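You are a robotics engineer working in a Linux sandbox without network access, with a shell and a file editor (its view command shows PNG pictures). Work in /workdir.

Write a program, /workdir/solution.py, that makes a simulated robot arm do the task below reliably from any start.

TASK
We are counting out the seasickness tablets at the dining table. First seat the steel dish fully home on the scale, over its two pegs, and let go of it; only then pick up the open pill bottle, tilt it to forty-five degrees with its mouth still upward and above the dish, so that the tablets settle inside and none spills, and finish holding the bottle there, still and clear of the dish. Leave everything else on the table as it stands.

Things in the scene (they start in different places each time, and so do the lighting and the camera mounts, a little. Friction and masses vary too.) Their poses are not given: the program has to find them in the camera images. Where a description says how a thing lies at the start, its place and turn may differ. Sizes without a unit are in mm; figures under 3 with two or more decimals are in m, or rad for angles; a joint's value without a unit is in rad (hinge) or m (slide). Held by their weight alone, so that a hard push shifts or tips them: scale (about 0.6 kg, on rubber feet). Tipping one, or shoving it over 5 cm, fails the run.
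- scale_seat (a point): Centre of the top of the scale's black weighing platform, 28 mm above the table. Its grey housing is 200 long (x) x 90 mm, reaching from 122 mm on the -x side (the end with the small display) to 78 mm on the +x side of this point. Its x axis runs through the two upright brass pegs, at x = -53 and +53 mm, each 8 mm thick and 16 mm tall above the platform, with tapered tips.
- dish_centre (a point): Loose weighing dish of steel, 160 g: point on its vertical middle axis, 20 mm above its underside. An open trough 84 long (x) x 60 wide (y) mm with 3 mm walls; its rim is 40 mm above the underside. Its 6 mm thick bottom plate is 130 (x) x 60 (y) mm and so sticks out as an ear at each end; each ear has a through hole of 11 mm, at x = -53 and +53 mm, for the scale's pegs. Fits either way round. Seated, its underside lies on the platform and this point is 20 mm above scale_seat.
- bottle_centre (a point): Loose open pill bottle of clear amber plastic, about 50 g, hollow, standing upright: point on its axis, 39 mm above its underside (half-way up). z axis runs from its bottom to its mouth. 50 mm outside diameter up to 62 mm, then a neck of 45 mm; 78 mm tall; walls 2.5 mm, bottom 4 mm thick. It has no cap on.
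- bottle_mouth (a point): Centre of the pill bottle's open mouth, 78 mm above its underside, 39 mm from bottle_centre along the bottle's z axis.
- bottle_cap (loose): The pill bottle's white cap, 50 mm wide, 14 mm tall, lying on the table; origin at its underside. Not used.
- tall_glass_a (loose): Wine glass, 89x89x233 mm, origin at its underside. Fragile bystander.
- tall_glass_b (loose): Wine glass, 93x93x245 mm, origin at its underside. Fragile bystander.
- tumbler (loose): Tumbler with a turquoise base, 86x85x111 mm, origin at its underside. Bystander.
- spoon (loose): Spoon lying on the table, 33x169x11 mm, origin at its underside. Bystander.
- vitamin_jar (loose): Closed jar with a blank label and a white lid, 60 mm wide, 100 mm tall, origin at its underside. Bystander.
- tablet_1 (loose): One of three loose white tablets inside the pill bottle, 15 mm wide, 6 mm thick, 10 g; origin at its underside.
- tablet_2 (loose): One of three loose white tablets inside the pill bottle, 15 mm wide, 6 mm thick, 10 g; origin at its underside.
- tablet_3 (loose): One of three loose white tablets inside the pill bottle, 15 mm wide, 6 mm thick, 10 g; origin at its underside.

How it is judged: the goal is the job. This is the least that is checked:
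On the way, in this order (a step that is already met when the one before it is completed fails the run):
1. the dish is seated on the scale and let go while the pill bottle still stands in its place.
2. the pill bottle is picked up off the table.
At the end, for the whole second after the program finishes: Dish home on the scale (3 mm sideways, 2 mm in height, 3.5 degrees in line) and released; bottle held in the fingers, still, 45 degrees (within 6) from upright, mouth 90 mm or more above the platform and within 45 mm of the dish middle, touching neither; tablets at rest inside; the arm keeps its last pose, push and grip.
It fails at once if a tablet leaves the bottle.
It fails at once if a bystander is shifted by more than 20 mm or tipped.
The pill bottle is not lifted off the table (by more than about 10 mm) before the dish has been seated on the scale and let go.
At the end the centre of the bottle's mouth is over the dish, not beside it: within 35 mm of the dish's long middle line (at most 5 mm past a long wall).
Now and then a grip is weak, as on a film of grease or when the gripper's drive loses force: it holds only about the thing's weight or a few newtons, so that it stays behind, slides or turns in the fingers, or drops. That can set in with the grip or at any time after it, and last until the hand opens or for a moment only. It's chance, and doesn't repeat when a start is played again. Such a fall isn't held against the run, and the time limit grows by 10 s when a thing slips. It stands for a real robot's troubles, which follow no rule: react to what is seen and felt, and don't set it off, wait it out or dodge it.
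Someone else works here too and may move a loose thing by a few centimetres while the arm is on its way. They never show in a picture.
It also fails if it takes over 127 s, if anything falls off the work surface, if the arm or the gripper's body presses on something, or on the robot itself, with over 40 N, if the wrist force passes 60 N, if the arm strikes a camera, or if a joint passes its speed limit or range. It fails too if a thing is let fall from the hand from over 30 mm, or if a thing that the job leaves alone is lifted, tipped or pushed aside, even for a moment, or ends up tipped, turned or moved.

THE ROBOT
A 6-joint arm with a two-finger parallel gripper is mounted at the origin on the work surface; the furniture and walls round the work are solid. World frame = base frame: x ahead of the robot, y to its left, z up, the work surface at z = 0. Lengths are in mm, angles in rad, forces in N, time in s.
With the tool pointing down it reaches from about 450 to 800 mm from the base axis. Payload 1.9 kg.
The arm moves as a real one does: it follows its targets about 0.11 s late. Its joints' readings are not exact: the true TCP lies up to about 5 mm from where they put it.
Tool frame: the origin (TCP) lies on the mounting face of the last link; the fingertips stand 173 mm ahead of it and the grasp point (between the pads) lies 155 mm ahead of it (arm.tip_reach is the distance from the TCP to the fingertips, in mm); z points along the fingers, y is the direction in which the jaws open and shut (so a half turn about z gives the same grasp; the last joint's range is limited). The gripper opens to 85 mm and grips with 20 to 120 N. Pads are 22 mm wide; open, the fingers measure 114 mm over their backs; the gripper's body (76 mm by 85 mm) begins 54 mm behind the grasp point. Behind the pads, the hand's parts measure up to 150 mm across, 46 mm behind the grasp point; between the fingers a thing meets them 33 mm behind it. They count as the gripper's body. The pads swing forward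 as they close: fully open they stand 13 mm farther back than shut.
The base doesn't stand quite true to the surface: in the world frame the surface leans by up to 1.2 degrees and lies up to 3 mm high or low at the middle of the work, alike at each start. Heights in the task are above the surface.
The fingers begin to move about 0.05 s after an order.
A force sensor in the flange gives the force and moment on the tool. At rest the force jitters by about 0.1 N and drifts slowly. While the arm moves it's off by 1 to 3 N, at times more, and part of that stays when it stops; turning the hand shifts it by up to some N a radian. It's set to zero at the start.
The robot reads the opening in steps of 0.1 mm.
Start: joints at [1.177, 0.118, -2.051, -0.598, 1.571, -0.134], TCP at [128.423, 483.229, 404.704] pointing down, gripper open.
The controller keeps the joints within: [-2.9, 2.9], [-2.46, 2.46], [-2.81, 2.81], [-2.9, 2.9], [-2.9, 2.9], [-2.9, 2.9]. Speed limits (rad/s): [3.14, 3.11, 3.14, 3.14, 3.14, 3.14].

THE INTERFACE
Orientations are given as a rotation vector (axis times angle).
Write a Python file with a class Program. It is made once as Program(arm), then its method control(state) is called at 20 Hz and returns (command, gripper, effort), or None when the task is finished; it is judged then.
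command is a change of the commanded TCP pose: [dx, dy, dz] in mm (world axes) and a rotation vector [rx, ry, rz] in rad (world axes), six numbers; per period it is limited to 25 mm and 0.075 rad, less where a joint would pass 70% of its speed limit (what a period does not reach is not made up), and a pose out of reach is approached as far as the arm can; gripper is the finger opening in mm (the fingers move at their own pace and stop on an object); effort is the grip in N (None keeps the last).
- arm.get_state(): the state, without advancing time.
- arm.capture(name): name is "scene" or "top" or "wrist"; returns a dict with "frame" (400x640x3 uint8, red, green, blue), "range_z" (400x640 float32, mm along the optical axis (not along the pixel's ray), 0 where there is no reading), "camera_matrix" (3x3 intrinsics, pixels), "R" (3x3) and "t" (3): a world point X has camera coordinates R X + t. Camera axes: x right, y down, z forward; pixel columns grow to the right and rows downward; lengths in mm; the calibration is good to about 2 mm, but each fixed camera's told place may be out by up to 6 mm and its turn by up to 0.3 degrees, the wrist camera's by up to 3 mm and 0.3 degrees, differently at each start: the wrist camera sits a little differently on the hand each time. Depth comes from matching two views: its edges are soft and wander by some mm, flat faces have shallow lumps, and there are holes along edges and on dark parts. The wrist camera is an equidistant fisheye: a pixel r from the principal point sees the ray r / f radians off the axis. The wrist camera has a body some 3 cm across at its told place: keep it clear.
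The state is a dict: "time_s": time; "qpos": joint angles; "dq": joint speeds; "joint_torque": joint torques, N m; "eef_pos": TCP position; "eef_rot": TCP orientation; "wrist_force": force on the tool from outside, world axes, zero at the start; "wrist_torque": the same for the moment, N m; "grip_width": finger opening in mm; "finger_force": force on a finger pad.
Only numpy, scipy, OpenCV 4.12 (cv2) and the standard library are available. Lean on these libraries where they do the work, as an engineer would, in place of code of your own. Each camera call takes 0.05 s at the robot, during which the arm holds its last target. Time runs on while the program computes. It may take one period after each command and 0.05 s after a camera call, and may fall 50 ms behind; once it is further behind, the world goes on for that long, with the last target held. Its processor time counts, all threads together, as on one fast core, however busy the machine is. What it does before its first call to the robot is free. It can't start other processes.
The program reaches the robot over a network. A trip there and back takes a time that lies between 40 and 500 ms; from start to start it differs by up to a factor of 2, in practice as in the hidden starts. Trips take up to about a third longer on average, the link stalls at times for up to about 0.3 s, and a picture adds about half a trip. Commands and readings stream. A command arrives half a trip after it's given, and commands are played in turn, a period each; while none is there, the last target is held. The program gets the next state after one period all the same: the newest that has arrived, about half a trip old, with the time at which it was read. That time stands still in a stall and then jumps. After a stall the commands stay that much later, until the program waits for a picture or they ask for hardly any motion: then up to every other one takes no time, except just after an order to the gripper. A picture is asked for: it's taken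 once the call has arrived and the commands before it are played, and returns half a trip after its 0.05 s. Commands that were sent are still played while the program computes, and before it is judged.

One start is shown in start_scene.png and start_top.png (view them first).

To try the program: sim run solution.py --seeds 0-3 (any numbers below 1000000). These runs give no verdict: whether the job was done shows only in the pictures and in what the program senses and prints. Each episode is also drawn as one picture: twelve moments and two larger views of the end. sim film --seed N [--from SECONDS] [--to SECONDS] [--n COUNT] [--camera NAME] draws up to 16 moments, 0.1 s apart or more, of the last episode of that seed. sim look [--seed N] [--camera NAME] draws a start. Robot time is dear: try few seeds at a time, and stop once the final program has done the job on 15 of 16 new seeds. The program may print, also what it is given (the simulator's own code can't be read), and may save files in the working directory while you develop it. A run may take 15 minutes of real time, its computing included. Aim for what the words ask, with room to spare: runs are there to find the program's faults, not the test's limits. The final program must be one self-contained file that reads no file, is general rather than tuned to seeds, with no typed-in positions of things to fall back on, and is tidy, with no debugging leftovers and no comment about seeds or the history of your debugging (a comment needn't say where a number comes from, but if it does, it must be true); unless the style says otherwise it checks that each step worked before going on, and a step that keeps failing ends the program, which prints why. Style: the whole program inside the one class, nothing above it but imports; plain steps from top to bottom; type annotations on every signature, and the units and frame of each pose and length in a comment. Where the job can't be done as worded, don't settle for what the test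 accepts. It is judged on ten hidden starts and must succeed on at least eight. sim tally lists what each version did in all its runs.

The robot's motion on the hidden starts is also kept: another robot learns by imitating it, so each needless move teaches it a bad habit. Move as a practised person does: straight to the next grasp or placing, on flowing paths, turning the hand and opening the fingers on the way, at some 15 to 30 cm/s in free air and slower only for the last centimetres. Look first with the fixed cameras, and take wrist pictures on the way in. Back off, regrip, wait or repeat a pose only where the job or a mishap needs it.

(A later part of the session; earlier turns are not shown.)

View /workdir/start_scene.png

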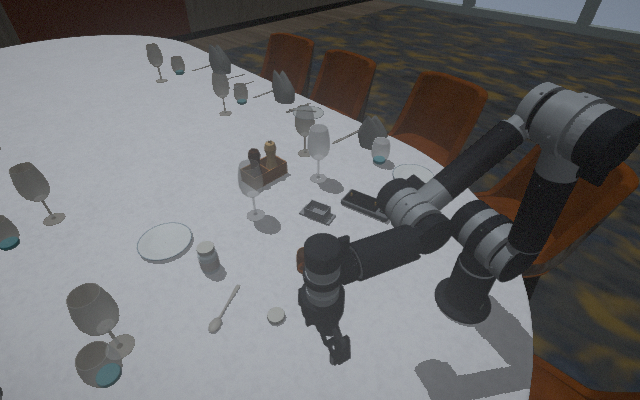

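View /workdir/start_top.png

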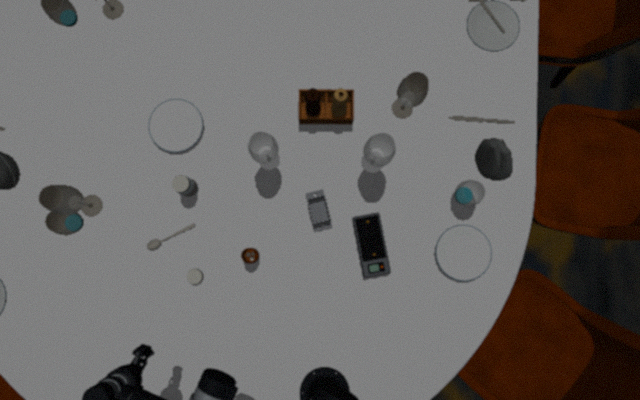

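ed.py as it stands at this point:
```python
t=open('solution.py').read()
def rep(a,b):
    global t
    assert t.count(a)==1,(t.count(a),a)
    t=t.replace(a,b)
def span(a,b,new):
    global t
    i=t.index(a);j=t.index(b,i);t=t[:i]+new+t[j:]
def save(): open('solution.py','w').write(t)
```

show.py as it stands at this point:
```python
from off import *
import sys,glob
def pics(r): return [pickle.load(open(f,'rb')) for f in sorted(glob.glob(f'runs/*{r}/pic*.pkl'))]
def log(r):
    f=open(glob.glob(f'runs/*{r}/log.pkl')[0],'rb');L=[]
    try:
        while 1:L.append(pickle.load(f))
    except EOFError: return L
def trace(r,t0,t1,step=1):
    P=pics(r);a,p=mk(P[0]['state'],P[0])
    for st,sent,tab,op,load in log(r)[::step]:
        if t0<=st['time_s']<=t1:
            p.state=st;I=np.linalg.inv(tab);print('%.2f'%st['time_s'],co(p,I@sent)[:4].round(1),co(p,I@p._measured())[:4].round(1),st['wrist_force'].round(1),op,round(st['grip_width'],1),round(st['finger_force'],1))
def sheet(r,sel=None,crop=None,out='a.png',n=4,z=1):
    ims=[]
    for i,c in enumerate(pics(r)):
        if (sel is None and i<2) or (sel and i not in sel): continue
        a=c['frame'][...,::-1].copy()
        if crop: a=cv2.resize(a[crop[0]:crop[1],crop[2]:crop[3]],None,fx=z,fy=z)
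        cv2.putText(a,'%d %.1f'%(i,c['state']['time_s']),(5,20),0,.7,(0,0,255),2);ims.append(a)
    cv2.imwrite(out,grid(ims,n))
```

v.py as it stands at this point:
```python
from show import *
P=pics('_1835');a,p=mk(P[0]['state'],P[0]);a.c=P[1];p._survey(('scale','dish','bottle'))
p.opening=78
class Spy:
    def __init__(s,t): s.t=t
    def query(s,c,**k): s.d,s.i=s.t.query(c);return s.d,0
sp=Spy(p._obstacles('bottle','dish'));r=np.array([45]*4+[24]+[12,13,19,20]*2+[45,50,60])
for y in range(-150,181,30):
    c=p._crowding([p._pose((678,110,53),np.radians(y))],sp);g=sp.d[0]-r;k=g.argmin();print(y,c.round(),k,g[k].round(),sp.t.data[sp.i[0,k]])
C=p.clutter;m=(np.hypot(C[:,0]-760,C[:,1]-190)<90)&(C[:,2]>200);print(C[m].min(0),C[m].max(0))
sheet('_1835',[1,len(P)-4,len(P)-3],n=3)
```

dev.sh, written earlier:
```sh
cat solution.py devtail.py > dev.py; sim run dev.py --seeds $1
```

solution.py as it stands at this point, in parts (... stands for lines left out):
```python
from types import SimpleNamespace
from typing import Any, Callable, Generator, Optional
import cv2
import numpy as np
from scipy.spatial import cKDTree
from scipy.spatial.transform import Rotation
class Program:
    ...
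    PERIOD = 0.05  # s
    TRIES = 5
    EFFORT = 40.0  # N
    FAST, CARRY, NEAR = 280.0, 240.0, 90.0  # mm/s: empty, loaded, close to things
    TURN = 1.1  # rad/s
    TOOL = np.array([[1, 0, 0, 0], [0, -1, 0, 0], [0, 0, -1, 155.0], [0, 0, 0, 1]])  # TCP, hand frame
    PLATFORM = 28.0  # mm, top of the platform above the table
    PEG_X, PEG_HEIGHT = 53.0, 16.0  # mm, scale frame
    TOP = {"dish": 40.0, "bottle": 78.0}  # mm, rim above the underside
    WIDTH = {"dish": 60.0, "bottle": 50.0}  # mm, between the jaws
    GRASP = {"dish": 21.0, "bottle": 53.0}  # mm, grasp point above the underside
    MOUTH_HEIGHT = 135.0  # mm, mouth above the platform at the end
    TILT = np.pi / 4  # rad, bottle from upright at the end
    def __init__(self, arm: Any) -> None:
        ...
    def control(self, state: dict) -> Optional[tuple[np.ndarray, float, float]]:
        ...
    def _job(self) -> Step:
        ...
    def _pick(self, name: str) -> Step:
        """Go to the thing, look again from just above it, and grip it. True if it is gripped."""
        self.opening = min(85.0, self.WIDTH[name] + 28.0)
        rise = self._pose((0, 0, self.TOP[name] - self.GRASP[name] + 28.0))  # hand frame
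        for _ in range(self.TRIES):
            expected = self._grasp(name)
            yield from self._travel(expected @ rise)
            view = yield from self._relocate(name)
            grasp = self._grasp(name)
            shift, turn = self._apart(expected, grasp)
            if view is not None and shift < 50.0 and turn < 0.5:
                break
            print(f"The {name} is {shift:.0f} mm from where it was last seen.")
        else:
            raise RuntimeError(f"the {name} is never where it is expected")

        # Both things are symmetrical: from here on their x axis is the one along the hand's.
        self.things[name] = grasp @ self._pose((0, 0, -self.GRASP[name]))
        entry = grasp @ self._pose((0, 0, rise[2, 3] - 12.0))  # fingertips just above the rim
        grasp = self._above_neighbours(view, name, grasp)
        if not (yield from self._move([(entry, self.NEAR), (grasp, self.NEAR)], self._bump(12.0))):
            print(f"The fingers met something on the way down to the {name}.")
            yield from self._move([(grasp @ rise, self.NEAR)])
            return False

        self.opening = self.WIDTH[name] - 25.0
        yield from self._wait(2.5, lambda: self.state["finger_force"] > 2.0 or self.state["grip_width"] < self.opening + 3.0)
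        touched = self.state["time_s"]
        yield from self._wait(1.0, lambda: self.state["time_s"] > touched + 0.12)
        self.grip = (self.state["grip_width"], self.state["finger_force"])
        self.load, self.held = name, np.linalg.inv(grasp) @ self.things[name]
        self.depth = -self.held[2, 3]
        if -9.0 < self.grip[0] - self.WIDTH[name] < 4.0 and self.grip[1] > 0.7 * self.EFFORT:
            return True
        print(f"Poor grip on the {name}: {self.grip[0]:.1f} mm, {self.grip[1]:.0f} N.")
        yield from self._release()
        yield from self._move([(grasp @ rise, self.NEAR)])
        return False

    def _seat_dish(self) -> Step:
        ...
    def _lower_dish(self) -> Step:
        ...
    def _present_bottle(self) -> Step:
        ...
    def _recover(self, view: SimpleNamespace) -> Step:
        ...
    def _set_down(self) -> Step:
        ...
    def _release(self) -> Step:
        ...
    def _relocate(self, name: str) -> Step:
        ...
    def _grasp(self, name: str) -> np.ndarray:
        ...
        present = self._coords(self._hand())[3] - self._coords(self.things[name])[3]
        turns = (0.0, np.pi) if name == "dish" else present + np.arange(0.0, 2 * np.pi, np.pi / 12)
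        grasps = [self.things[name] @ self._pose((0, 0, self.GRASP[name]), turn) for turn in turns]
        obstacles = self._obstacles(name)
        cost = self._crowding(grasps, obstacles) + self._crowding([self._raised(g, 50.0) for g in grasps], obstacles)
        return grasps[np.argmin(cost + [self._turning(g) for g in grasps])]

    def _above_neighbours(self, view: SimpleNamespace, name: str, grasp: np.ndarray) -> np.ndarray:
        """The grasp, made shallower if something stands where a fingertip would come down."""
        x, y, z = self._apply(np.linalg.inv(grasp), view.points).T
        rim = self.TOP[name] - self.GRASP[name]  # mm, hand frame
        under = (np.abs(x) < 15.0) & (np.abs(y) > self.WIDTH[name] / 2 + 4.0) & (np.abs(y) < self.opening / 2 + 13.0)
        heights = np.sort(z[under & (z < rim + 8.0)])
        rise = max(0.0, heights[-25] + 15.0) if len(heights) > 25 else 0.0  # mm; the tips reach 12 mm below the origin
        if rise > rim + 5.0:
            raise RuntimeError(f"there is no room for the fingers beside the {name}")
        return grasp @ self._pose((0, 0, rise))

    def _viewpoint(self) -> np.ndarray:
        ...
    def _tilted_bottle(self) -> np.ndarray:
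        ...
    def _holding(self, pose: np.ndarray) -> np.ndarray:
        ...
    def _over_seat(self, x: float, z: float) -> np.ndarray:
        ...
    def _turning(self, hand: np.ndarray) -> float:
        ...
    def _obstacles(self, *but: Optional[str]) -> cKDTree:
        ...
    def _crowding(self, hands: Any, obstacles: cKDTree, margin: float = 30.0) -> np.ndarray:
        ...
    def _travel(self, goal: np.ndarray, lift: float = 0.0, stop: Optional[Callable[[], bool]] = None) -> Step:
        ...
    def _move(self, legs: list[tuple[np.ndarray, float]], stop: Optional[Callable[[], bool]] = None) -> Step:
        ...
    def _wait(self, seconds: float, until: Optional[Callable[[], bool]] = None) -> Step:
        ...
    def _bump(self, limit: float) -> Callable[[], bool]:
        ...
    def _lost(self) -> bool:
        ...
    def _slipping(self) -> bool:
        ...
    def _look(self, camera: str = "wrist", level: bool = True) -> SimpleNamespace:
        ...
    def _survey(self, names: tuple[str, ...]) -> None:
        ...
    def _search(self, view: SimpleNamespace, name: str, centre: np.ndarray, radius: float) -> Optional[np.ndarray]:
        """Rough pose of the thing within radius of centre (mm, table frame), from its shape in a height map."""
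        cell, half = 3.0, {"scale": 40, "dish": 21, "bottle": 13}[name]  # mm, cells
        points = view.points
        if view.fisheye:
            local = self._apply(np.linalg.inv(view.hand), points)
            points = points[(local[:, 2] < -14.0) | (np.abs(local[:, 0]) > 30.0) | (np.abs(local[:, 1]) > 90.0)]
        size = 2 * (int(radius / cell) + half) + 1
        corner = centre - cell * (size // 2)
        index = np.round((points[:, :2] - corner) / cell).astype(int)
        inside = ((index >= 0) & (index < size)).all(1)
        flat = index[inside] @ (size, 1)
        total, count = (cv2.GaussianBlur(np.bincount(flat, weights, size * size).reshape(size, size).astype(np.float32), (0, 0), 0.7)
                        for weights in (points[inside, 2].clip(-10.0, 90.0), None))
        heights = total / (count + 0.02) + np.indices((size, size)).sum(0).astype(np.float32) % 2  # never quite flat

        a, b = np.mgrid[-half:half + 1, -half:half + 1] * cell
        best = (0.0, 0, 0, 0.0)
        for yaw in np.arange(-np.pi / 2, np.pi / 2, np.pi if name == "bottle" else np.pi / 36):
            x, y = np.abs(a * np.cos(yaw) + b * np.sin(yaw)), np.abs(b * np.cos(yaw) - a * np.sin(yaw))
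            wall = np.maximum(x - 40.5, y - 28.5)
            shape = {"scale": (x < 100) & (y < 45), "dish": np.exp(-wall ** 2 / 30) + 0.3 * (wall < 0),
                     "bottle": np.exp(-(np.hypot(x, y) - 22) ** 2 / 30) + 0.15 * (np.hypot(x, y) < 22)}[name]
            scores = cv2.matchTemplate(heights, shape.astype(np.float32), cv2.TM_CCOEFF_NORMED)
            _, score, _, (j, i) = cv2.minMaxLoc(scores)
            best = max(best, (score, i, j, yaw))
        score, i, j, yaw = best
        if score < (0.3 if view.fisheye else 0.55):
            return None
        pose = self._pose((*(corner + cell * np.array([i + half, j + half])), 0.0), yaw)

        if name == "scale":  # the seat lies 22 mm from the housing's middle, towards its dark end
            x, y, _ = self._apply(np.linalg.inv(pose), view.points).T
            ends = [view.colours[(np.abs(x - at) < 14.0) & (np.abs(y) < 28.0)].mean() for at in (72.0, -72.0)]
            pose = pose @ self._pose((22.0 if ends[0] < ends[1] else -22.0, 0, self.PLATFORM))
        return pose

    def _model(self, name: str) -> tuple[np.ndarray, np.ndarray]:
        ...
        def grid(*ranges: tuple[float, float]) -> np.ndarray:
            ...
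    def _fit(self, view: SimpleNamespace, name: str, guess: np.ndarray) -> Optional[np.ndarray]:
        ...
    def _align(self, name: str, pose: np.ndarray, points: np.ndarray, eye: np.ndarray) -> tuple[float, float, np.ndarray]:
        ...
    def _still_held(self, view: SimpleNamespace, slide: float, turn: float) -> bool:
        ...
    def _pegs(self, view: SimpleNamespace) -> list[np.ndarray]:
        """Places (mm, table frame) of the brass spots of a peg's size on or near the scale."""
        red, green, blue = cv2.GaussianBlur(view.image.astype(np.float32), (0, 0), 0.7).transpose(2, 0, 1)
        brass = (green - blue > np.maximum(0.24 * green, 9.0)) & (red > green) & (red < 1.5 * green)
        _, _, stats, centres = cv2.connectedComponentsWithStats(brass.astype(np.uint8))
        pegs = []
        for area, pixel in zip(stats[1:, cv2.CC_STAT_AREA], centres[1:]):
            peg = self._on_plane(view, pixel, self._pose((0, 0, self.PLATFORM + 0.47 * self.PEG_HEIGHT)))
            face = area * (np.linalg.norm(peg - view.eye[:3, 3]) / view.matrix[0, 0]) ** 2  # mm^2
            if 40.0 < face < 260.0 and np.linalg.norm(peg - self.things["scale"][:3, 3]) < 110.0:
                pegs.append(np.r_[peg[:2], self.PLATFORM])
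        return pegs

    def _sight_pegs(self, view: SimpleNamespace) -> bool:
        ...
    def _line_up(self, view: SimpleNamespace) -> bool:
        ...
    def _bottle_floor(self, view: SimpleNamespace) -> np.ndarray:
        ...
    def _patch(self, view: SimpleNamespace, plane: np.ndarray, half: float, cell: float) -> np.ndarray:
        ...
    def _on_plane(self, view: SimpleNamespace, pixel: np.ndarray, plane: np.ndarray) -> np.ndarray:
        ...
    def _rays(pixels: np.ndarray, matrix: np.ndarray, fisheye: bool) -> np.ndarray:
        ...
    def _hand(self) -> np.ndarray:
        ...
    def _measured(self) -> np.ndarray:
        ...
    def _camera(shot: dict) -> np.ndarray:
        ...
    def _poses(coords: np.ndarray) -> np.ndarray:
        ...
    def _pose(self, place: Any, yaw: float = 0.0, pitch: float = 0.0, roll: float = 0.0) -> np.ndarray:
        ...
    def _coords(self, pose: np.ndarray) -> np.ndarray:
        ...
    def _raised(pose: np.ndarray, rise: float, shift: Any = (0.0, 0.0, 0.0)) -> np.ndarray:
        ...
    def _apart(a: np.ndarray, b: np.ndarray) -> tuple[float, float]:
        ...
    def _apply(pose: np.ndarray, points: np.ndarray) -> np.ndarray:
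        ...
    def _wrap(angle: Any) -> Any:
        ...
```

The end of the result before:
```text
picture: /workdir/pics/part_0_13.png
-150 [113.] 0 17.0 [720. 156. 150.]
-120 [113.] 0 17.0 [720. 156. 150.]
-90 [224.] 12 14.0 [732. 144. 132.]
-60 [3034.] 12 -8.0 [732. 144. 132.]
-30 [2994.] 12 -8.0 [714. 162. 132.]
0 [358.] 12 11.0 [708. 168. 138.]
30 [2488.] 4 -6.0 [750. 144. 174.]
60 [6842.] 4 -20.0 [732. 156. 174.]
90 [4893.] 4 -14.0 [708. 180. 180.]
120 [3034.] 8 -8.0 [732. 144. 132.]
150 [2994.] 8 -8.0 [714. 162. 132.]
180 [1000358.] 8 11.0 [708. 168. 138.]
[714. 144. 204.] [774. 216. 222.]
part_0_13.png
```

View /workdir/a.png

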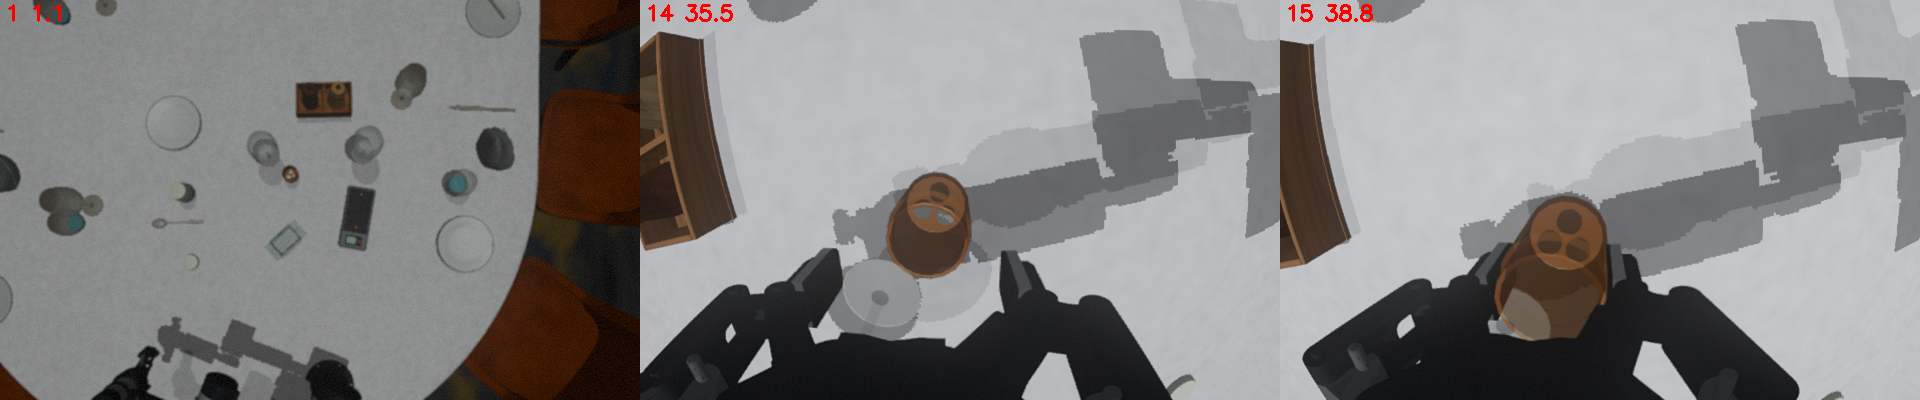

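```bash
cd /workdir; python3 - <<'E'
from ed import *
rep('''            yield from self._travel(expected @ rise)
''','''            yield from self._travel(self._with_room(expected @ rise, name))
''')
rep('''    def _above_neighbours(''','''    def _with_room(self, hand: np.ndarray, name: str) -> np.ndarray:
        """The hand pose above the thing, stood off by up to 20 mm if a neighbour is close."""
        shifts = [(dx, dy, 0.0) for dx in (0.0, -14.0, 14.0) for dy in (0.0, -14.0, 14.0)]  # mm, table frame
        hands = [self._raised(hand, 0.0, shift) for shift in shifts]
        return hands[np.argmin(self._crowding(hands, self._obstacles(name)) + np.linalg.norm(shifts, axis=1))]

    def _above_neighbours(''')
rep("if view is not None and shift < 50.0 and turn < 0.5:","if view is not None and shift < 45.0 and turn < 0.5:")
save()
E
awk 'length>120{print FILENAME": "FNR": "length}' solution.py; sed -n 1,330p solution.py; sh dev.sh 11,12,20,21
```

```text
solution.py: 117: 125
solution.py: 358: 121
solution.py: 394: 124
solution.py: 399: 121
solution.py: 486: 130
solution.py: 536: 133
solution.py: 576: 122
solution.py: 614: 122
solution.py: 708: 122
from types import SimpleNamespace
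from typing import Any, Callable, Generator, Optional

import cv2
import numpy as np
from scipy.spatial import cKDTree
from scipy.spatial.transform import Rotation


class Program:
    """Seat the dish on the scale's pegs, then hold the pill bottle tilted above it.

    Lengths are in mm, angles in rad, forces in N and times in s. A pose is a 4x4 matrix,
    in the table frame unless its comment names another one.
      table frame: the world frame, leaned and raised so that the table top is z = 0.
      hand frame: origin at the grasp point, z back towards the wrist, y along the jaws' travel.
      dish and bottle frames: origin in the middle of the underside, z up, x along the dish.
      scale frame: origin at scale_seat, z up, x through the pegs.
    A step that moves the arm is a generator and yields one command per period.
    """

    Step = Generator[np.ndarray, None, Any]

    PERIOD = 0.05  # s
    TRIES = 5
    EFFORT = 40.0  # N
    FAST, CARRY, NEAR = 280.0, 240.0, 90.0  # mm/s: empty, loaded, close to things
    TURN = 1.1  # rad/s
    TOOL = np.array([[1, 0, 0, 0], [0, -1, 0, 0], [0, 0, -1, 155.0], [0, 0, 0, 1]])  # TCP, hand frame

    PLATFORM = 28.0  # mm, top of the platform above the table
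    PEG_X, PEG_HEIGHT = 53.0, 16.0  # mm, scale frame
    TOP = {"dish": 40.0, "bottle": 78.0}  # mm, rim above the underside
    WIDTH = {"dish": 60.0, "bottle": 50.0}  # mm, between the jaws
    GRASP = {"dish": 21.0, "bottle": 53.0}  # mm, grasp point above the underside
    MOUTH_HEIGHT = 135.0  # mm, mouth above the platform at the end
    TILT = np.pi / 4  # rad, bottle from upright at the end

    def __init__(self, arm: Any) -> None:
        self.arm = arm
        self.state: dict = {}
        self.opening = 85.0  # mm, ordered finger opening
        self.table = np.eye(4)  # table frame, in the world frame
        self.sent = np.eye(4)  # commanded hand pose, world frame
        self.home = np.eye(4)  # hand pose from which the arm hides nothing from the top camera
        self.mount = np.eye(4)  # wrist camera, hand frame
        self.things: dict[str, np.ndarray] = {}  # latest poses of scale, dish and bottle
        self.clutter = np.zeros((0, 3))  # mm, table frame: points of all other things
        self.load: Optional[str] = None  # the thing in the fingers
        self.held = np.eye(4)  # its pose, hand frame
        self.grip = (0.0, 0.0)  # opening (mm) and finger force (N) when it was gripped
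        self.last_held = np.eye(4)  # hand pose at which it was last felt in the fingers
        self.depth = 0.0  # mm, its own frame: height of the grasp point when it was gripped
        self.models = {name: self._model(name) for name in self.TOP}
        self.steps = self._job()

    def control(self, state: dict) -> Optional[tuple[np.ndarray, float, float]]:
        self.state = state
        if self.load and not self._lost():
            self.last_held = np.linalg.inv(self.table) @ self._measured()
        try:
            return next(self.steps), self.opening, self.EFFORT
        except StopIteration:
            print("Done: the dish is seated and the bottle is held tilted above it.")
        except RuntimeError as reason:
            print(f"Giving up: {reason}.")
        return None

    # ------------------------------------------------------------------ the job

    def _job(self) -> Step:
        camera = self._camera(self.arm.capture("wrist"))  # world frame
        self.state = self.arm.get_state()
        self.sent = self._measured()
        self.mount = np.linalg.inv(self.sent) @ camera
        self._survey(("scale", "dish", "bottle"))
        self.home = self._hand()

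        for _ in range(self.TRIES):
            if (yield from self._pick("dish")) and (yield from self._seat_dish()):
                break
        else:
            raise RuntimeError("the dish could not be seated on the scale")

        for _ in range(self.TRIES):
            if (yield from self._pick("bottle")) and (yield from self._present_bottle()):
                break
        else:
            raise RuntimeError("the bottle could not be held over the dish")

    def _pick(self, name: str) -> Step:
        """Go to the thing, look again from just above it, and grip it. True if it is gripped."""
        self.opening = min(85.0, self.WIDTH[name] + 28.0)
        rise = self._pose((0, 0, self.TOP[name] - self.GRASP[name] + 28.0))  # hand frame
        for _ in range(self.TRIES):
            expected = self._grasp(name)
            yield from self._travel(self._with_room(expected @ rise, name))
            view = yield from self._relocate(name)
            grasp = self._grasp(name)
            shift, turn = self._apart(expected, grasp)
            if view is not None and shift < 45.0 and turn < 0.5:
                break
            print(f"The {name} is {shift:.0f} mm from where it was last seen.")
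        else:
            raise RuntimeError(f"the {name} is never where it is expected")

        # Both things are symmetrical: from here on their x axis is the one along the hand's.
        self.things[name] = grasp @ self._pose((0, 0, -self.GRASP[name]))
        entry = grasp @ self._pose((0, 0, rise[2, 3] - 12.0))  # fingertips just above the rim
        grasp = self._above_neighbours(view, name, grasp)
        if not (yield from self._move([(entry, self.NEAR), (grasp, self.NEAR)], self._bump(12.0))):
            print(f"The fingers met something on the way down to the {name}.")
            yield from self._move([(grasp @ rise, self.NEAR)])
            return False

        self.opening = self.WIDTH[name] - 25.0
        yield from self._wait(2.5, lambda: self.state["finger_force"] > 2.0 or self.state["grip_width"] < self.opening + 3.0)
        touched = self.state["time_s"]
        yield from self._wait(1.0, lambda: self.state["time_s"] > touched + 0.12)
        self.grip = (self.state["grip_width"], self.state["finger_force"])
        self.load, self.held = name, np.linalg.inv(grasp) @ self.things[name]
        self.depth = -self.held[2, 3]
        if -9.0 < self.grip[0] - self.WIDTH[name] < 4.0 and self.grip[1] > 0.7 * self.EFFORT:
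            return True
        print(f"Poor grip on the {name}: {self.grip[0]:.1f} mm, {self.grip[1]:.0f} N.")
        yield from self._release()
        yield from self._move([(grasp @ rise, self.NEAR)])
        return False

    def _seat_dish(self) -> Step:
        """Carry the dish to the scale, lower it over the pegs and let go. True if it is home."""
        lift = 25.0 if self.things["dish"][2, 3] < 5.0 else 45.0  # mm; more if it has to come off the pegs
        for _ in range(self.TRIES):
            # Both pegs are in sight from beside the scale, on the way in.
            arrived = yield from self._travel(self._viewpoint(), lift, self._slipping)
            lift = 0.0
            view = self._look()
            if not self._still_held(view, 12.0, 0.1) or self._slipping():
                return (yield from self._recover(view))
            if not (arrived and self._sight_pegs(view)):
                continue

            # Just short of the seat, the front peg and the front hole lie side by side in the picture.
            yield from self._move([(self._over_seat(-24.0, self.PEG_HEIGHT + 10.0), 160.0)])
            view = self._look()
            if not self._still_held(view, 12.0, 0.1):
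                return (yield from self._recover(view))
            if self._line_up(view) and (yield from self._lower_dish()):
                break
            lift = 20.0
        else:
            raise RuntimeError("the dish's holes cannot be brought over the pegs")

        self.things["dish"] = self._hand() @ self.held
        yield from self._release()
        dish = self._fit(self._look(), "dish", self.things["dish"])
        if dish is not None:
            self.things["dish"] = dish
            shift, turn = self._apart(dish, self.things["scale"])
            if shift < 4.0 and turn < 0.05 and abs(dish[2, 3] - self.PLATFORM) < 1.8:
                return True
        print("The dish is not home on the scale.")
        return False

    def _lower_dish(self) -> Step:
        """Lower the dish, slowest past the pegs' tips. False if it is still held and has caught on them."""
        stages = ((self.PEG_HEIGHT + 5.0, 70.0), (self.PEG_HEIGHT + 1.0, 20.0),
                  (self.PEG_HEIGHT - 6.0, 8.0), (-0.5, 20.0))  # mm above the platform, mm/s
        bump = self._bump(7.0)
        yield from self._move([(self._over_seat(0.0, z), speed) for z, speed in stages], lambda: bump() or self._lost())
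        yield from self._wait(1.5, lambda: self._apart(self._measured(), self.sent)[0] < 1.5 or bump())
        gap = (np.linalg.inv(self.table) @ self._measured() @ self.held)[2, 3] - self.PLATFORM  # mm
        if gap < 6.0 or self._lost():
            return True
        print(f"The dish stopped {gap:.0f} mm above the platform.")
        return False

    def _present_bottle(self) -> Step:
        """Lift the bottle and tilt it on the way to the dish. True once all is at rest there."""
        # The grip is checked while the bottle is still low enough to land upright.
        yield from self._move([(self._raised(self._hand(), 20.0), self.NEAR)])
        view = self._look()
        if not self._still_held(view, 3.5, 0.07) or self._slipping():
            return (yield from self._recover(view))

        bottle = self._tilted_bottle()
        if not (yield from self._travel(self._holding(bottle), 0.0, self._slipping)):
            return (yield from self._recover(self._look(level=False)))

        before = None
        for _ in range(2 * self.TRIES):
            yield from self._wait(0.3 if before is None else 0.1)
            view, held = self._look(level=False), self.held
            in_place = self._still_held(view, 10.0, 0.2)
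            creeping = before is not None and abs(self.held[2, 3] - held[2, 3]) > 0.8
            if not in_place or creeping or self._slipping():
                return (yield from self._recover(view))
            actual = view.hand @ self.held
            if self._apart(actual, bottle)[0] > 8.0 or abs(np.arccos(actual[2, 2]) - self.TILT) > 0.035:
                yield from self._move([(self._holding(bottle), self.NEAR)])
                before = None
                continue
            now = self._bottle_floor(view)
            if before is not None and np.mean(np.abs(now - before) > 10.0) < 0.01:
                return True
            before = now
        raise RuntimeError("the bottle or its tablets do not come to rest")

    def _recover(self, view: SimpleNamespace) -> Step:
        """After a slip: set down what is still in the fingers, or find what fell. Always False."""
        name = self.load
        print(f"The {name} slipped.")
        if self._still_held(view, 30.0, 0.8) and (yield from self._set_down()):
            return False
        yield from self._release()
        x, y, z, yaw = self._coords(self.last_held)[:4]
        self.things[name] = self._pose((x, y, 0.0), yaw)
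        yield from self._travel(self._pose((x, y, max(z, 150.0)), yaw), 20.0)
        yield from self._relocate(name)
        return False

    def _set_down(self) -> Step:
        """Stand the load on the table and let go of it. False if it is lost on the way."""
        name = self.load
        x, y, height, yaw = self._coords(self._hand() @ self.held)[:4]
        spot = self._pose((x, y, 0.0), yaw)
        if height > 30.0 or self._apart(spot, self.things[name])[0] > 15.0:  # it has left its own place
            offsets = np.arange(-160.0, 161.0, 40.0)  # mm
            spots = [self._raised(spot, 0.0, (dx, dy, 0.0)) for dx in offsets for dy in offsets]
            cost = self._crowding([self._holding(free) for free in spots], self._obstacles(name), margin=60.0)
            spot = spots[np.argmin(cost + [self._apart(free, spot)[0] for free in spots])]
            over_scale = self._apart(self._hand() @ self.held, self.things["scale"])[0] < 80.0
            lift = max(0.0, self.PLATFORM + self.PEG_HEIGHT + 20.0 - height) if over_scale else 0.0
            yield from self._travel(self._holding(self._raised(spot, 25.0)), lift, self._lost)
            if not self._still_held(self._look(), 30.0, 0.8):
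                return False

        height = (self._hand() @ self.held)[2, 3]
        stages = ((6.0, 60.0), (0.0, 12.0))  # mm above the table, mm/s
        legs = [(self._holding(self._raised(spot, z)), speed) for z, speed in stages if height > z + 2.0]
        if legs:
            yield from self._move(legs, self._bump(6.0))
        yield from self._release()
        self.things[name] = spot
        return True

    def _release(self) -> Step:
        """Open the fingers clear of the load."""
        self.opening = self.WIDTH[self.load] + 18.0
        self.load = None
        if not (yield from self._wait(3.0, lambda: self.state["grip_width"] > self.opening - 8.0)):
            raise RuntimeError("the fingers do not open")

    def _relocate(self, name: str) -> Step:
        """Update the thing's pose from a wrist picture, which is returned, or else from the top camera."""
        view = self._look()
        guess = self._search(view, name, self.things[name][:2, 3], 130.0)
        found = None if guess is None else self._fit(view, name, guess)
        if found is None:
            print(f"The {name} is not under the hand.")
            yield from self._travel(self.home, 40.0)
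            self._survey((name,))
            return None
        if found[2, 2] < np.cos(0.6):
            raise RuntimeError(f"the {name} has fallen over")
        self.things[name] = found
        return view

    # ------------------------------------------------------------------ choosing hand poses

    def _grasp(self, name: str) -> np.ndarray:
        """The hand pose that grips the thing from above with most room and least turning."""
        present = self._coords(self._hand())[3] - self._coords(self.things[name])[3]
        turns = (0.0, np.pi) if name == "dish" else present + np.arange(0.0, 2 * np.pi, np.pi / 12)
        grasps = [self.things[name] @ self._pose((0, 0, self.GRASP[name]), turn) for turn in turns]
        obstacles = self._obstacles(name)
        cost = self._crowding(grasps, obstacles) + self._crowding([self._raised(g, 50.0) for g in grasps], obstacles)
        return grasps[np.argmin(cost + [self._turning(g) for g in grasps])]

    def _with_room(self, hand: np.ndarray, name: str) -> np.ndarray:
        """The hand pose above the thing, stood off by up to 20 mm if a neighbour is close."""
        shifts = [(dx, dy, 0.0) for dx in (0.0, -14.0, 14.0) for dy in (0.0, -14.0, 14.0)]  # mm, table frame
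        hands = [self._raised(hand, 0.0, shift) for shift in shifts]
        return hands[np.argmin(self._crowding(hands, self._obstacles(name)) + np.linalg.norm(shifts, axis=1))]

    def _above_neighbours(self, view: SimpleNamespace, name: str, grasp: np.ndarray) -> np.ndarray:
        """The grasp, made shallower if something stands where a fingertip would come down."""
        x, y, z = self._apply(np.linalg.inv(grasp), view.points).T
        rim = self.TOP[name] - self.GRASP[name]  # mm, hand frame
        under = (np.abs(x) < 15.0) & (np.abs(y) > self.WIDTH[name] / 2 + 4.0) & (np.abs(y) < self.opening / 2 + 13.0)
        heights = np.sort(z[under & (z < rim + 8.0)])
        rise = max(0.0, heights[-25] + 15.0) if len(heights) > 25 else 0.0  # mm; the tips reach 12 mm below the origin
        if rise > rim + 5.0:
            raise RuntimeError(f"there is no room for the fingers beside the {name}")
        return grasp @ self._pose((0, 0, rise))

    def _viewpoint(self) -> np.ndarray:
        """A hand pose beside the scale; also settles which way round the dish goes on."""
        obstacles, options = self._obstacles("dish", "scale"), []
        for turn in (0.0, np.pi):
            seat = self.things["scale"] @ self._pose((0, 0, 0), turn)
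            landing = [self._holding(seat @ self._pose(at)) for at in ((0, 0, 0), (-24.0, 0, 26.0))]  # mm, scale frame
            base = self._crowding(landing, obstacles).sum() + self._turning(landing[0])
            for side in (-125.0, 125.0):  # mm, scale frame
                for height in (50.0, 85.0, 120.0):  # mm, dish above the platform
                    hand = self._holding(seat @ self._pose((-30.0, side, height)))
                    way_in = [hand, self._raised(hand, 0.0, (landing[1][:3, 3] - hand[:3, 3]) / 2)]
                    cost = base + self._crowding(way_in, obstacles).sum() + self._apart(hand, self._hand())[0] + height
                    options.append((cost, hand, seat))
        _, hand, self.things["scale"] = min(options, key=lambda option: option[0])
        return hand

    def _tilted_bottle(self) -> np.ndarray:
        """The bottle's last pose: mouth above the dish's middle, one finger under its side."""
        x, y = self.things["dish"][:2, 3]
        mouth = (x, y, self.PLATFORM + self.MOUTH_HEIGHT)  # mm, table frame
        bottles = [self._pose(mouth, np.arctan2(y, x) + swing, 0.0, roll) @ self._pose((0, 0, -self.TOP["bottle"]))
                   for swing in np.linspace(-0.6, 0.6, 7) for roll in (-self.TILT, self.TILT)]
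        hands = [self._holding(bottle) for bottle in bottles]
        cost = 3.0 * self._crowding(hands, self._obstacles("bottle", "dish"), margin=45.0)
        cost += [self._turning(h) + 0.3 * self._apart(h @ self.TOOL, self._hand() @ self.TOOL)[0] for h in hands]
        return bottles[np.argmin(cost)]

    def _holding(self, pose: np.ndarray) -> np.ndarray:
        """The hand pose that puts the load at the given pose."""
        return pose @ np.linalg.inv(self.held)

    def _over_seat(self, x: float, z: float) -> np.ndarray:
        """The hand pose that holds the dish level and in line at x and z (mm, scale frame)."""
        return self._holding(self.things["scale"] @ self._pose((x, 0, z)))
seed 11: ran (25.33 s, 0.87 s of it while the program computed)
  peaks (forces smoothed over 0.04 s; joint_speed as a share of its limit): {'wrist_N': 7.92, 'joint_speed': 0.34}
  printed:
    /workdir/runs/17992150009_1937
      0.9 survey {'scale': '540.9 -3.3 28.0 -25.0 0.0 0.0', 'dish': '533.0 -333.0 0.0 -45.0 0.0 0.0', 'bottle': '413.0 207.0 0.0 -90.0 0.0 0.0'}
      5.0   moved to 533.0 -333.0 68.0 -45.0 0.0 0.0 zmax 236 room 73 
      5.5 fit dish 538.3 -331.3 -0.1 -46.1 -0.0 0.2  2 [0.85 0.98]
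      9.1   moved to 460.9 -103.9 99.0 -25.0 0.0 0.0 zmax 99 room 36 
      9.6 fit dish -0.4 -1.7 -21.7 -0.1 0.1 -0.1 (in hand) 2 [0.99 1.  ]
     11.4 fit dish -0.4 -1.8 -21.8 0.0 0.1 -0.3 (in hand) 2 [0.9  0.99]
     11.4 lineup peg [ 1.53 -0.4 ] hole [0.19 0.38] scale 548.9 -4.3 28.0 -20.9 0.0 0.0
     13.9   moved to 549.5 -3.2 49.3 -21.0 -0.1 0.3 zmax 75 room 99 
     14.1 release: z 28.8 F [-1.7  2.2 -1.3] grip [59.5 46. ]
     15.1 fit dish 549.4 -4.6 28.3 -21.0 0.1 -0.0  2 [0.77 0.98]
     16.9   moved to 413.0 207.0 106.0 24.0 0.0 0.0 zmax 125 room 99 
     17.4 fit bottle 422.4 204.3 0.0 -89.8 -0.0 0.4  2 [0.88 0.96]
     20.5 fit bottle 1.1 -1.9 -56.0 0.5 -0.0 -0.2 (in hand) 2 [0.98 0.99]
     22.4   moved to 548.1 -18.9 146.2 -0.5 0.0 -44.8 zmax 165 room 65 
     23.2 fit bottle 1.2 -1.8 -56.0 0.6 -0.2 -0.1 (in hand) 2 [0.98 0.99]
     23.8 fit bottle 1.2 -1.8 -56.0 -0.4 -0.2 -0.2 (in hand) 2 [0.96 0.98]
    Done: the dish is seated and the bottle is held tilted above it.
seed 12: ran (25.14 s, 0.57 s of it while the program computed)
  peaks (forces smoothed over 0.04 s; joint_speed as a share of its limit): {'wrist_N': 7.78, 'joint_speed': 0.35}
  printed:
    /workdir/runs/17992150011_1939
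      1.1 survey {'scale': '671.3 -107.7 28.0 -15.0 0.0 0.0', 'dish': '416.0 207.0 0.0 -15.0 0.0 0.0', 'bottle': '602.0 69.0 0.0 -90.0 0.0 0.0'}
      3.3   moved to 416.0 207.0 68.0 -15.0 0.0 0.0 zmax 240 room 99 
      4.0 fit dish 420.8 199.7 -0.0 -15.1 0.1 -0.1  2 [0.98 0.98]
      7.9   moved to 674.6 20.8 134.0 -15.0 0.0 0.0 zmax 134 room 39 
      8.6 fit dish -1.0 -1.0 -22.1 0.1 -0.0 -0.1 (in hand) 2 [0.99 0.99]
     10.6 fit dish -1.0 -0.9 -22.1 -0.1 0.0 0.1 (in hand) 2 [0.87 0.99]
     10.6 lineup peg [-1.45 -0.27] hole [-0.08  0.39] scale 671.8 -112.4 28.0 -14.3 0.0 0.0
     13.0   moved to 673.0 -112.2 49.6 -14.2 -0.0 -0.1 zmax 77 room 61 
     13.3 release: z 28.8 F [ 0.4  2.2 -2. ] grip [59.5 43.5]
     14.6 fit dish 672.6 -112.9 28.1 -14.3 -0.0 -0.1  2 [0.76 0.99]
     16.1   moved to 602.0 69.0 106.0 0.8 0.0 -0.0 zmax 125 room 61 
     16.8 fit bottle 606.1 62.6 -0.4 -89.9 -0.0 0.3  2 [0.89 0.96]
     20.1 fit bottle -0.6 -0.5 -54.4 -0.4 0.2 0.4 (in hand) 2 [0.98 0.99]
     21.8   moved to 670.3 -128.8 145.7 -9.4 -0.2 -45.4 zmax 165 room 65 
     22.8 fit bottle -0.6 -0.5 -54.5 -0.0 0.2 0.2 (in hand) 2 [0.99 0.99]
     23.6 fit bottle -0.5 -0.5 -54.5 -1.3 0.2 0.2 (in hand) 2 [0.97 0.99]
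    Done: the dish is seated and the bottle is held tilted above it.
seed 20: ran (24.01 s, 0.61 s of it while the program computed)
  peaks (forces smoothed over 0.04 s; joint_speed as a share of its limit): {'wrist_N': 6.61, 'joint_speed': 0.35}; upsets: ['dish was moved 26 mm at 3.8 s']
  printed:
    /workdir/runs/17992150011_1941
      0.9 survey {'scale': '474.0 87.0 28.0 -0.0 0.0 0.0', 'dish': '479.0 -243.0 0.0 25.0 0.0 0.0', 'bottle': '593.0 219.0 0.0 -90.0 0.0 0.0'}
      4.7   moved to 479.0 -243.0 68.0 25.0 0.0 0.0 zmax 241 room 99 
      5.2 fit dish 461.6 -217.9 -0.1 26.7 -0.0 -0.0  2 [0.98 0.98]
      8.5   moved to 444.0 -38.0 99.0 -0.0 0.0 0.0 zmax 99 room 99 
      9.0 fit dish 0.7 -1.3 -21.6 -0.0 -0.0 -0.0 (in hand) 2 [0.98 0.99]
     10.9 fit dish 0.6 -1.2 -21.6 -0.0 0.1 -0.0 (in hand) 2 [0.88 0.98]
     10.9 lineup peg [1.54 1.36] hole [-0.03  0.05] scale 480.0 95.1 28.0 1.5 0.0 0.0
     13.3   moved to 479.3 96.2 49.0 1.5 -0.1 0.0 zmax 75 room 99 
     13.5 release: z 28.7 F [ 4.9 -1.8 -1.4] grip [59.5 45.1]
     14.5 fit dish 480.4 95.1 28.2 1.4 0.1 -0.1  2 [0.75 0.97]
     16.0   moved to 593.0 219.0 106.0 16.5 0.0 0.0 zmax 125 room 69 
     16.5 fit bottle 595.7 221.3 -0.1 -88.0 -0.0 0.2  2 [0.89 0.96]
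     19.5 fit bottle -0.6 -0.9 -54.6 0.4 0.1 0.3 (in hand) 2 [0.98 0.98]
     21.1   moved to 483.9 79.7 145.6 11.3 -0.1 -45.3 zmax 165 room 66 
     21.9 fit bottle -0.8 -0.8 -54.4 0.1 0.4 0.4 (in hand) 2 [0.97 0.99]
     22.6 fit bottle -0.6 -0.8 -54.5 -0.4 0.2 0.3 (in hand) 2 [0.97 0.99]
    Done: the dish is seated and the bottle is held tilted above it.
seed 21: stopped at 10.58 s: the force at the wrist passed 60 N (10.58 s, 0.48 s of it while the program computed)
  peaks (forces smoothed over 0.04 s; joint_speed as a share of its limit): {'wrist_N': 64.92, 'joint_speed': 0.69}
  printed:
    /workdir/runs/17992150009_1938
      0.9 survey {'scale': '931.2 -18.7 28.0 80.0 0.0 0.0', 'dish': '455.0 -87.0 0.0 -45.0 0.0 0.0', 'bottle': '440.0 186.0 0.0 -90.0 0.0 0.0'}
      4.2   moved to 455.0 -87.0 68.0 -45.0 0.0 0.0 zmax 234 room 99 
      4.7 fit dish 451.2 -96.6 -0.0 -43.9 0.0 0.1  2 [0.98 0.98]
      8.9   moved to 813.3 32.6 169.0 -100.0 0.0 0.0 zmax 169 room 31 
      9.4 fit dish -0.6 -1.2 -22.0 0.1 0.1 -0.2 (in hand) 2 [0.99 0.99]
seed 11 drawn, picture: /workdir/pics/film_22_11.png
seed 12 drawn, picture: /workdir/pics/film_22_12.png
seed 20 drawn, picture: /workdir/pics/film_22_20.png
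seed 21 drawn, picture: /workdir/pics/film_22_21.png
4 run
```

```bash
cd /workdir; python3 - <<'E'
from ed import *
span("        heights = total / (count + 0.02)","        a, b = np.mgrid[-half",'''        heights = total / (count + 0.02)
        heights[cv2.dilate((heights > 92.0).astype(np.uint8), None, iterations=4) > 0] = 0.0  # leaves out tall things
        if name == "scale":
            heights = self.PLATFORM * np.exp(-((heights - self.PLATFORM) / 12.0) ** 2)
        heights += np.indices((size, size)).sum(0) % 2  # a flat map would have no defined score

''')
rep("clip(-10.0, 90.0)","clip(-10.0, 150.0)")
save()
E
cat > v.py <<'E'
from show import *
import solution,sys
seen=set();real=cv2.matchTemplate
for r in sorted(glob.glob('runs/*'))+sorted(glob.glob('data/q*')):
  if r.startswith('runs'):
    P=[pickle.load(open(f'{r}/pic0{i}.pkl','rb')) for i in (1,2)]
  else: P=pickle.load(open(r,'rb'))
  k=tuple(P[1]['t'].round(1))
  if k in seen: continue
  seen.add(k);a,p=mk(P[0]['state'],P[0]);a.c=P[1];M={}
  def mt(h,t,m):
      s=real(h,t,m);M[t.shape[0]]=np.maximum(M.get(t.shape[0],-1),s);return s
  cv2.matchTemplate=mt
  p._survey(('scale','dish','bottle'));o=r[-6:]
  for n,(k,s) in zip(p.things,M.items()):
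    _,b,_,(j,i)=cv2.minMaxLoc(s);s[max(i-20,0):i+20,max(j-20,0):j+20]=0;_,b2,_,(j2,i2)=cv2.minMaxLoc(s);c=co(p,p.things[n])
    o+=' | %s %4.0f %4.0f %.2f / %.2f at %4.0f %4.0f'%(n,c[0],c[1],b,b2,500+3*(i2-186),3*(j2-186))
  print(o)
E
python3 v.py
```

View /workdir/pics/film_22_21.png

```text
0_1357 | scale  431 -239 0.94 / 0.60 at  470 -255 | dish  572  255 0.89 / 0.63 at  674 -471 | bottle  542   63 0.88 / 0.63 at  389  456
2_1358 | scale  557  320 0.94 / 0.62 at  473  291 | dish  620 -159 0.87 / 0.63 at  674 -423 | bottle  479  -93 0.92 / 0.61 at  371  462
0_1487 | scale  530   76 0.94 / 0.62 at  446  105 | dish  653  216 0.90 / 0.68 at  626 -495 | bottle  545 -144 0.91 / 0.63 at  398  423
1_1490 | scale  594  296 0.94 / 0.66 at  632  300 | dish  620 -243 0.88 / 0.66 at  671 -444 | bottle  602   12 0.89 / 0.61 at  362  417
2_1488 | scale  434  -83 0.93 / 0.63 at  473  -96 | dish  548  246 0.87 / 0.60 at  629 -450 | bottle  572 -252 0.86 / 0.61 at  428  444
9_1629 | scale  585 -218 0.95 / 0.67 at  623 -222 | dish  521    0 0.85 / 0.65 at  665 -489 | bottle  518  228 0.87 / 0.67 at  413  477
0_1628 | scale  501 -109 0.95 / 0.67 at  539 -117 | dish  608   57 0.84 / 0.63 at  671 -483 | bottle  548  204 0.91 / 0.63 at  398  438
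0_1630 | scale  591 -211 0.93 / 0.65 at  506 -195 | dish  509  252 0.87 / 0.67 at  656 -480 | bottle  629  -15 0.90 / 0.69 at  365  474
0_1751 | scale  509  -84 0.95 / 0.66 at  548  -78 | dish  377 -270 0.86 / 0.65 at  638 -474 | bottle  530  177 0.91 / 0.59 at  359  453
0_1752 | scale  558 -103 0.97 / 0.68 at  596 -108 | dish  467  135 0.87 / 0.68 at  641 -432 | bottle  686  114 0.90 / 0.67 at  404  447
9_1937 | scale  541   -3 0.93 / 0.60 at  581  -18 | dish  533 -333 0.84 / 0.66 at  632 -462 | bottle  413  207 0.82 / 0.69 at  422  462
9_1938 | scale  683 -209 0.95 / 0.65 at  599 -180 | dish  455  -87 0.85 / 0.66 at  656 -432 | bottle  440  186 0.91 / 0.63 at  389  438
1_1939 | scale  671 -108 0.95 / 0.63 at  587  -87 | dish  416  207 0.89 / 0.65 at  686 -459 | bottle  602   69 0.92 / 0.59 at  425  438
1_1941 | scale  474   90 0.91 / 0.63 at  512   87 | dish  479 -243 0.88 / 0.69 at  647 -441 | bottle  593  219 0.85 / 0.64 at  377  459
```

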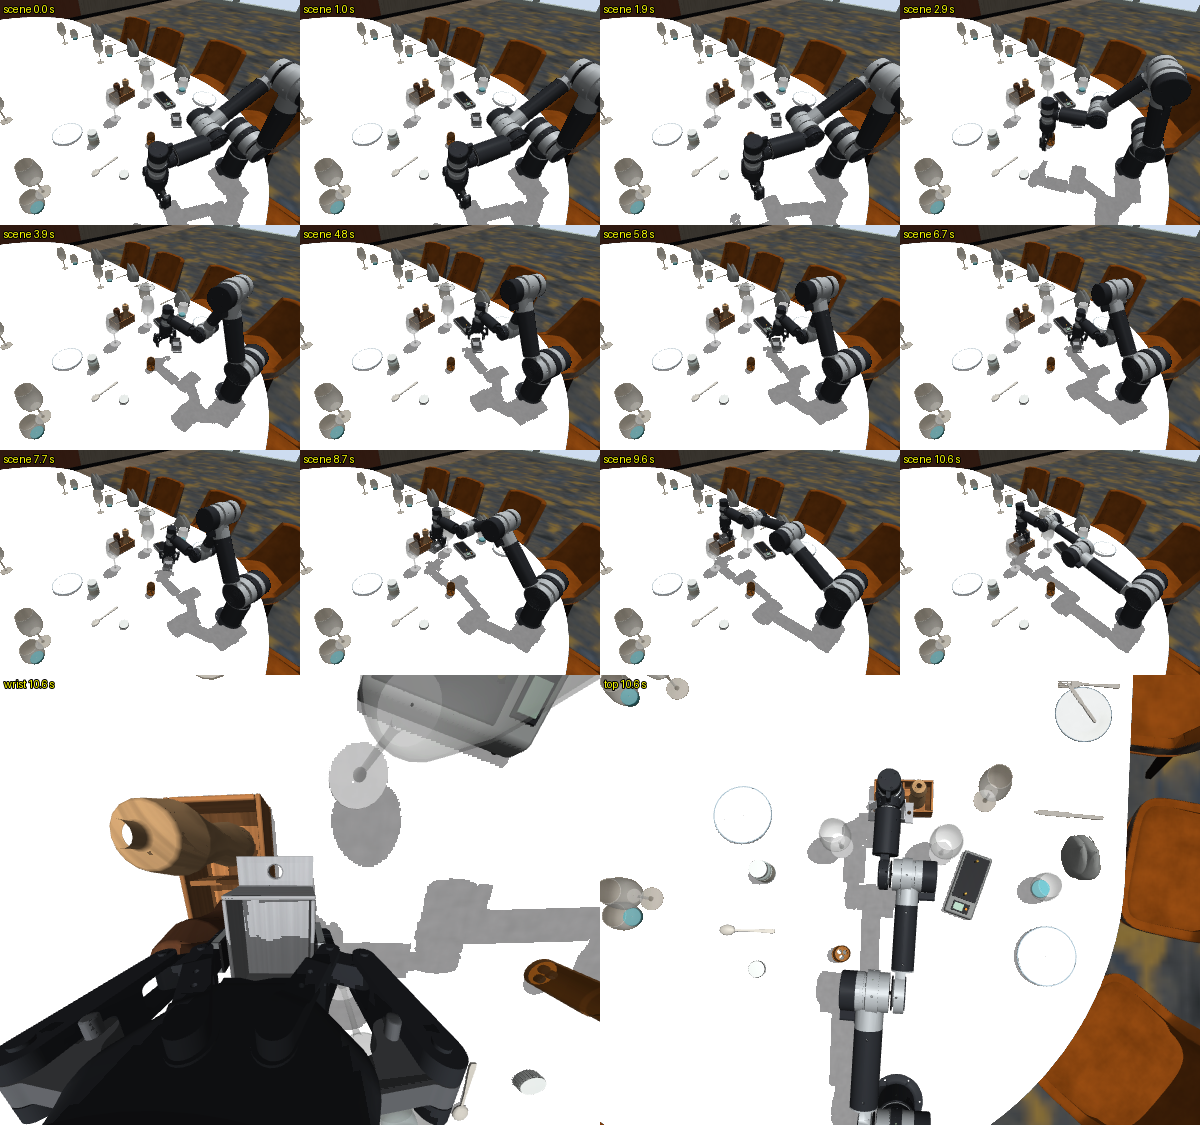

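```bash
cd /workdir; python3 - <<'E'
from ed import *
span("        heights[cv2.dilate(","        heights += np","""        tall = heights > (60.0 if name == "dish" and not view.fisheye else 92.0)
        heights[cv2.dilate(tall.astype(np.uint8), None, iterations=4) > 0] = 0.0
        if name == "scale":  # only what is as high as the platform counts
            heights = self.PLATFORM * np.exp(-((heights - self.PLATFORM) / 12.0) ** 2)
        if name == "bottle":  # its cap is as round, but low
            heights = heights.clip(15.0)
""")
rep('''            if 40.0 < face < 260.0 and np.linalg.norm(peg - self.things["scale"][:3, 3]) < 110.0:
                pegs.append(np.r_[peg[:2], self.PLATFORM])
''','''            if 40.0 < face < 260.0 and np.linalg.norm(peg - self.things["scale"][:3, 3]) < 110.0:
                around = view.points[np.hypot(*(view.points[:, :2] - peg[:2]).T) < 11.0, 2] - self.PLATFORM  # mm
                if np.sum((around > -4.0) & (around < self.PEG_HEIGHT + 4.0)) > 40:
                    pegs.append(np.r_[peg[:2], self.PLATFORM])
''')
rep("of a peg's size on or near the scale","of a peg's size and height near the scale")
save()
E
python3 v.py; python3 -c "
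from show import *
trace('_1937',18.3,20.7,2)"
```

```text
0_1357 | scale  431 -239 0.94 / 0.60 at  470 -255 | dish  572  255 0.89 / 0.55 at  359 -216 | bottle  542   63 0.80 / 0.43 at  473 -243
2_1358 | scale  557  320 0.94 / 0.62 at  473  291 | dish  620 -159 0.87 / 0.57 at  584  330 | bottle  479  -93 0.84 / 0.47 at  944  -66
0_1487 | scale  530   76 0.94 / 0.62 at  446  105 | dish  653  216 0.90 / 0.57 at  560   72 | bottle  545 -144 0.86 / 0.46 at  581   75
1_1490 | scale  594  296 0.94 / 0.66 at  632  300 | dish  620 -243 0.88 / 0.57 at  623  294 | bottle  602   12 0.80 / 0.47 at  893   60
2_1488 | scale  434  -83 0.93 / 0.63 at  473  -96 | dish  548  246 0.87 / 0.57 at  464  -90 | bottle  572 -252 0.86 / 0.47 at  956   72
9_1629 | scale  585 -218 0.95 / 0.67 at  623 -222 | dish  521    0 0.85 / 0.59 at  512 -210 | bottle  518  228 0.85 / 0.47 at  632 -207
0_1628 | scale  501 -109 0.95 / 0.67 at  539 -117 | dish  608   57 0.84 / 0.56 at  431  -99 | bottle  548  204 0.87 / 0.46 at  545 -135
0_1630 | scale  591 -211 0.93 / 0.65 at  506 -195 | dish  509  252 0.87 / 0.60 at  620 -219 | bottle  629  -15 0.83 / 0.50 at  635 -237
0_1751 | scale  509  -84 0.95 / 0.66 at  548  -78 | dish  377 -270 0.86 / 0.58 at  536  -78 | bottle  530  177 0.87 / 0.47 at  890  -72
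0_1752 | scale  558 -103 0.97 / 0.68 at  596 -108 | dish  467  135 0.87 / 0.59 at  587 -105 | bottle  686  114 0.88 / 0.44 at  635 -414
9_1937 | scale  541   -3 0.93 / 0.60 at  581  -18 | dish  533 -333 0.84 / 0.55 at  566  -12 | bottle  413  207 0.75 / 0.46 at  587   -9
9_1938 | scale  683 -209 0.95 / 0.65 at  599 -180 | dish  455  -87 0.85 / 0.57 at  611 -189 | bottle  440  186 0.83 / 0.45 at  731 -207
1_1939 | scale  671 -108 0.95 / 0.63 at  587  -87 | dish  416  207 0.89 / 0.56 at  698 -117 | bottle  602   69 0.86 / 0.44 at  953   72
1_1941 | scale  474   90 0.91 / 0.63 at  512   87 | dish  479 -243 0.88 / 0.59 at  401   87 | bottle  593  219 0.82 / 0.43 at  383  102
18.36 [422.  204.3  53.6  24. ] [420.1 206.6  86.   24.3] [-0.6  0.2  0.8] 78.0 78.0 0.0
18.46 [422.  204.3  53.   24. ] [421.5 206.5  77.5  24.3] [-1.6  0.7 -0.5] 78.0 78.0 0.0
18.55 [422.  204.3  53.   24. ] [421.5 206.4  69.2  24.3] [-1.1  0.4  0.2] 25.0 78.0 0.0
18.65 [422.  204.3  53.   24. ] [421.3 206.3  60.9  24.3] [-1.3  1.   0.2] 25.0 78.0 0.0
18.74 [422.  204.3  53.   24. ] [421.2 206.   55.6  24.3] [-1.3  0.9  0.1] 25.0 78.0 0.0
18.86 [422.  204.3  53.   24. ] [421.5 205.3  53.3  24.2] [-1.2  1.2  0.5] 25.0 78.0 0.0
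18.96 [422.  204.3  53.   24. ] [422.  205.   53.6  24.1] [-1.5  1.   0.2] 25.0 74.5 0.0
19.05 [422.  204.3  53.   24. ] [422.2 204.8  53.6  24.1] [-1.4  0.9  0.1] 25.0 61.8 0.0
19.15 [422.  204.3  53.   24. ] [422.4 204.6  53.8  24.1] [-5.7 -1.8 20.4] 25.0 46.9 24.3
19.26 [422.  204.3  53.   24. ] [422.7 204.7  54.1  24.1] [-0.9  1.2  2.8] 25.0 46.2 40.9
19.36 [422.  204.3  53.5  24. ] [422.7 204.7  54.1  24.1] [-1.1  1.4  3. ] 25.0 46.2 40.9
19.45 [422.  204.3  56.3  24. ] [422.7 204.7  54.1  24.1] [-1.4  1.3  2.7] 25.0 46.2 40.9
19.56 [422.  204.3  62.2  24. ] [422.7 204.7  54.1  24.1] [-0.9  1.1  2.6] 25.0 46.2 40.9
19.66 [422.  204.3  68.6  24. ] [422.7 204.7  54.1  24.1] [-0.6  1.   3.2] 25.0 45.0 42.3
19.75 [422.  204.3  72.1  24. ] [422.6 204.6  54.   24.1] [-0.2  0.7  2.2] 25.0 45.5 25.6
19.86 [422.  204.3  73.   24. ] [421.7 204.4  53.6  24.1] [-1.2  0.4 -0.7] 25.0 45.6 21.0
19.96 [422.1 204.1  73.3  24. ] [420.8 204.1  56.5  24.1] [-1.6  0.2 -1.6] 25.0 44.8 47.6
20.65 [423.2 201.9  76.   23.7] [422.  204.2  73.6  24. ] [-1.2  0.5 -1. ] 25.0 44.8 47.7
```

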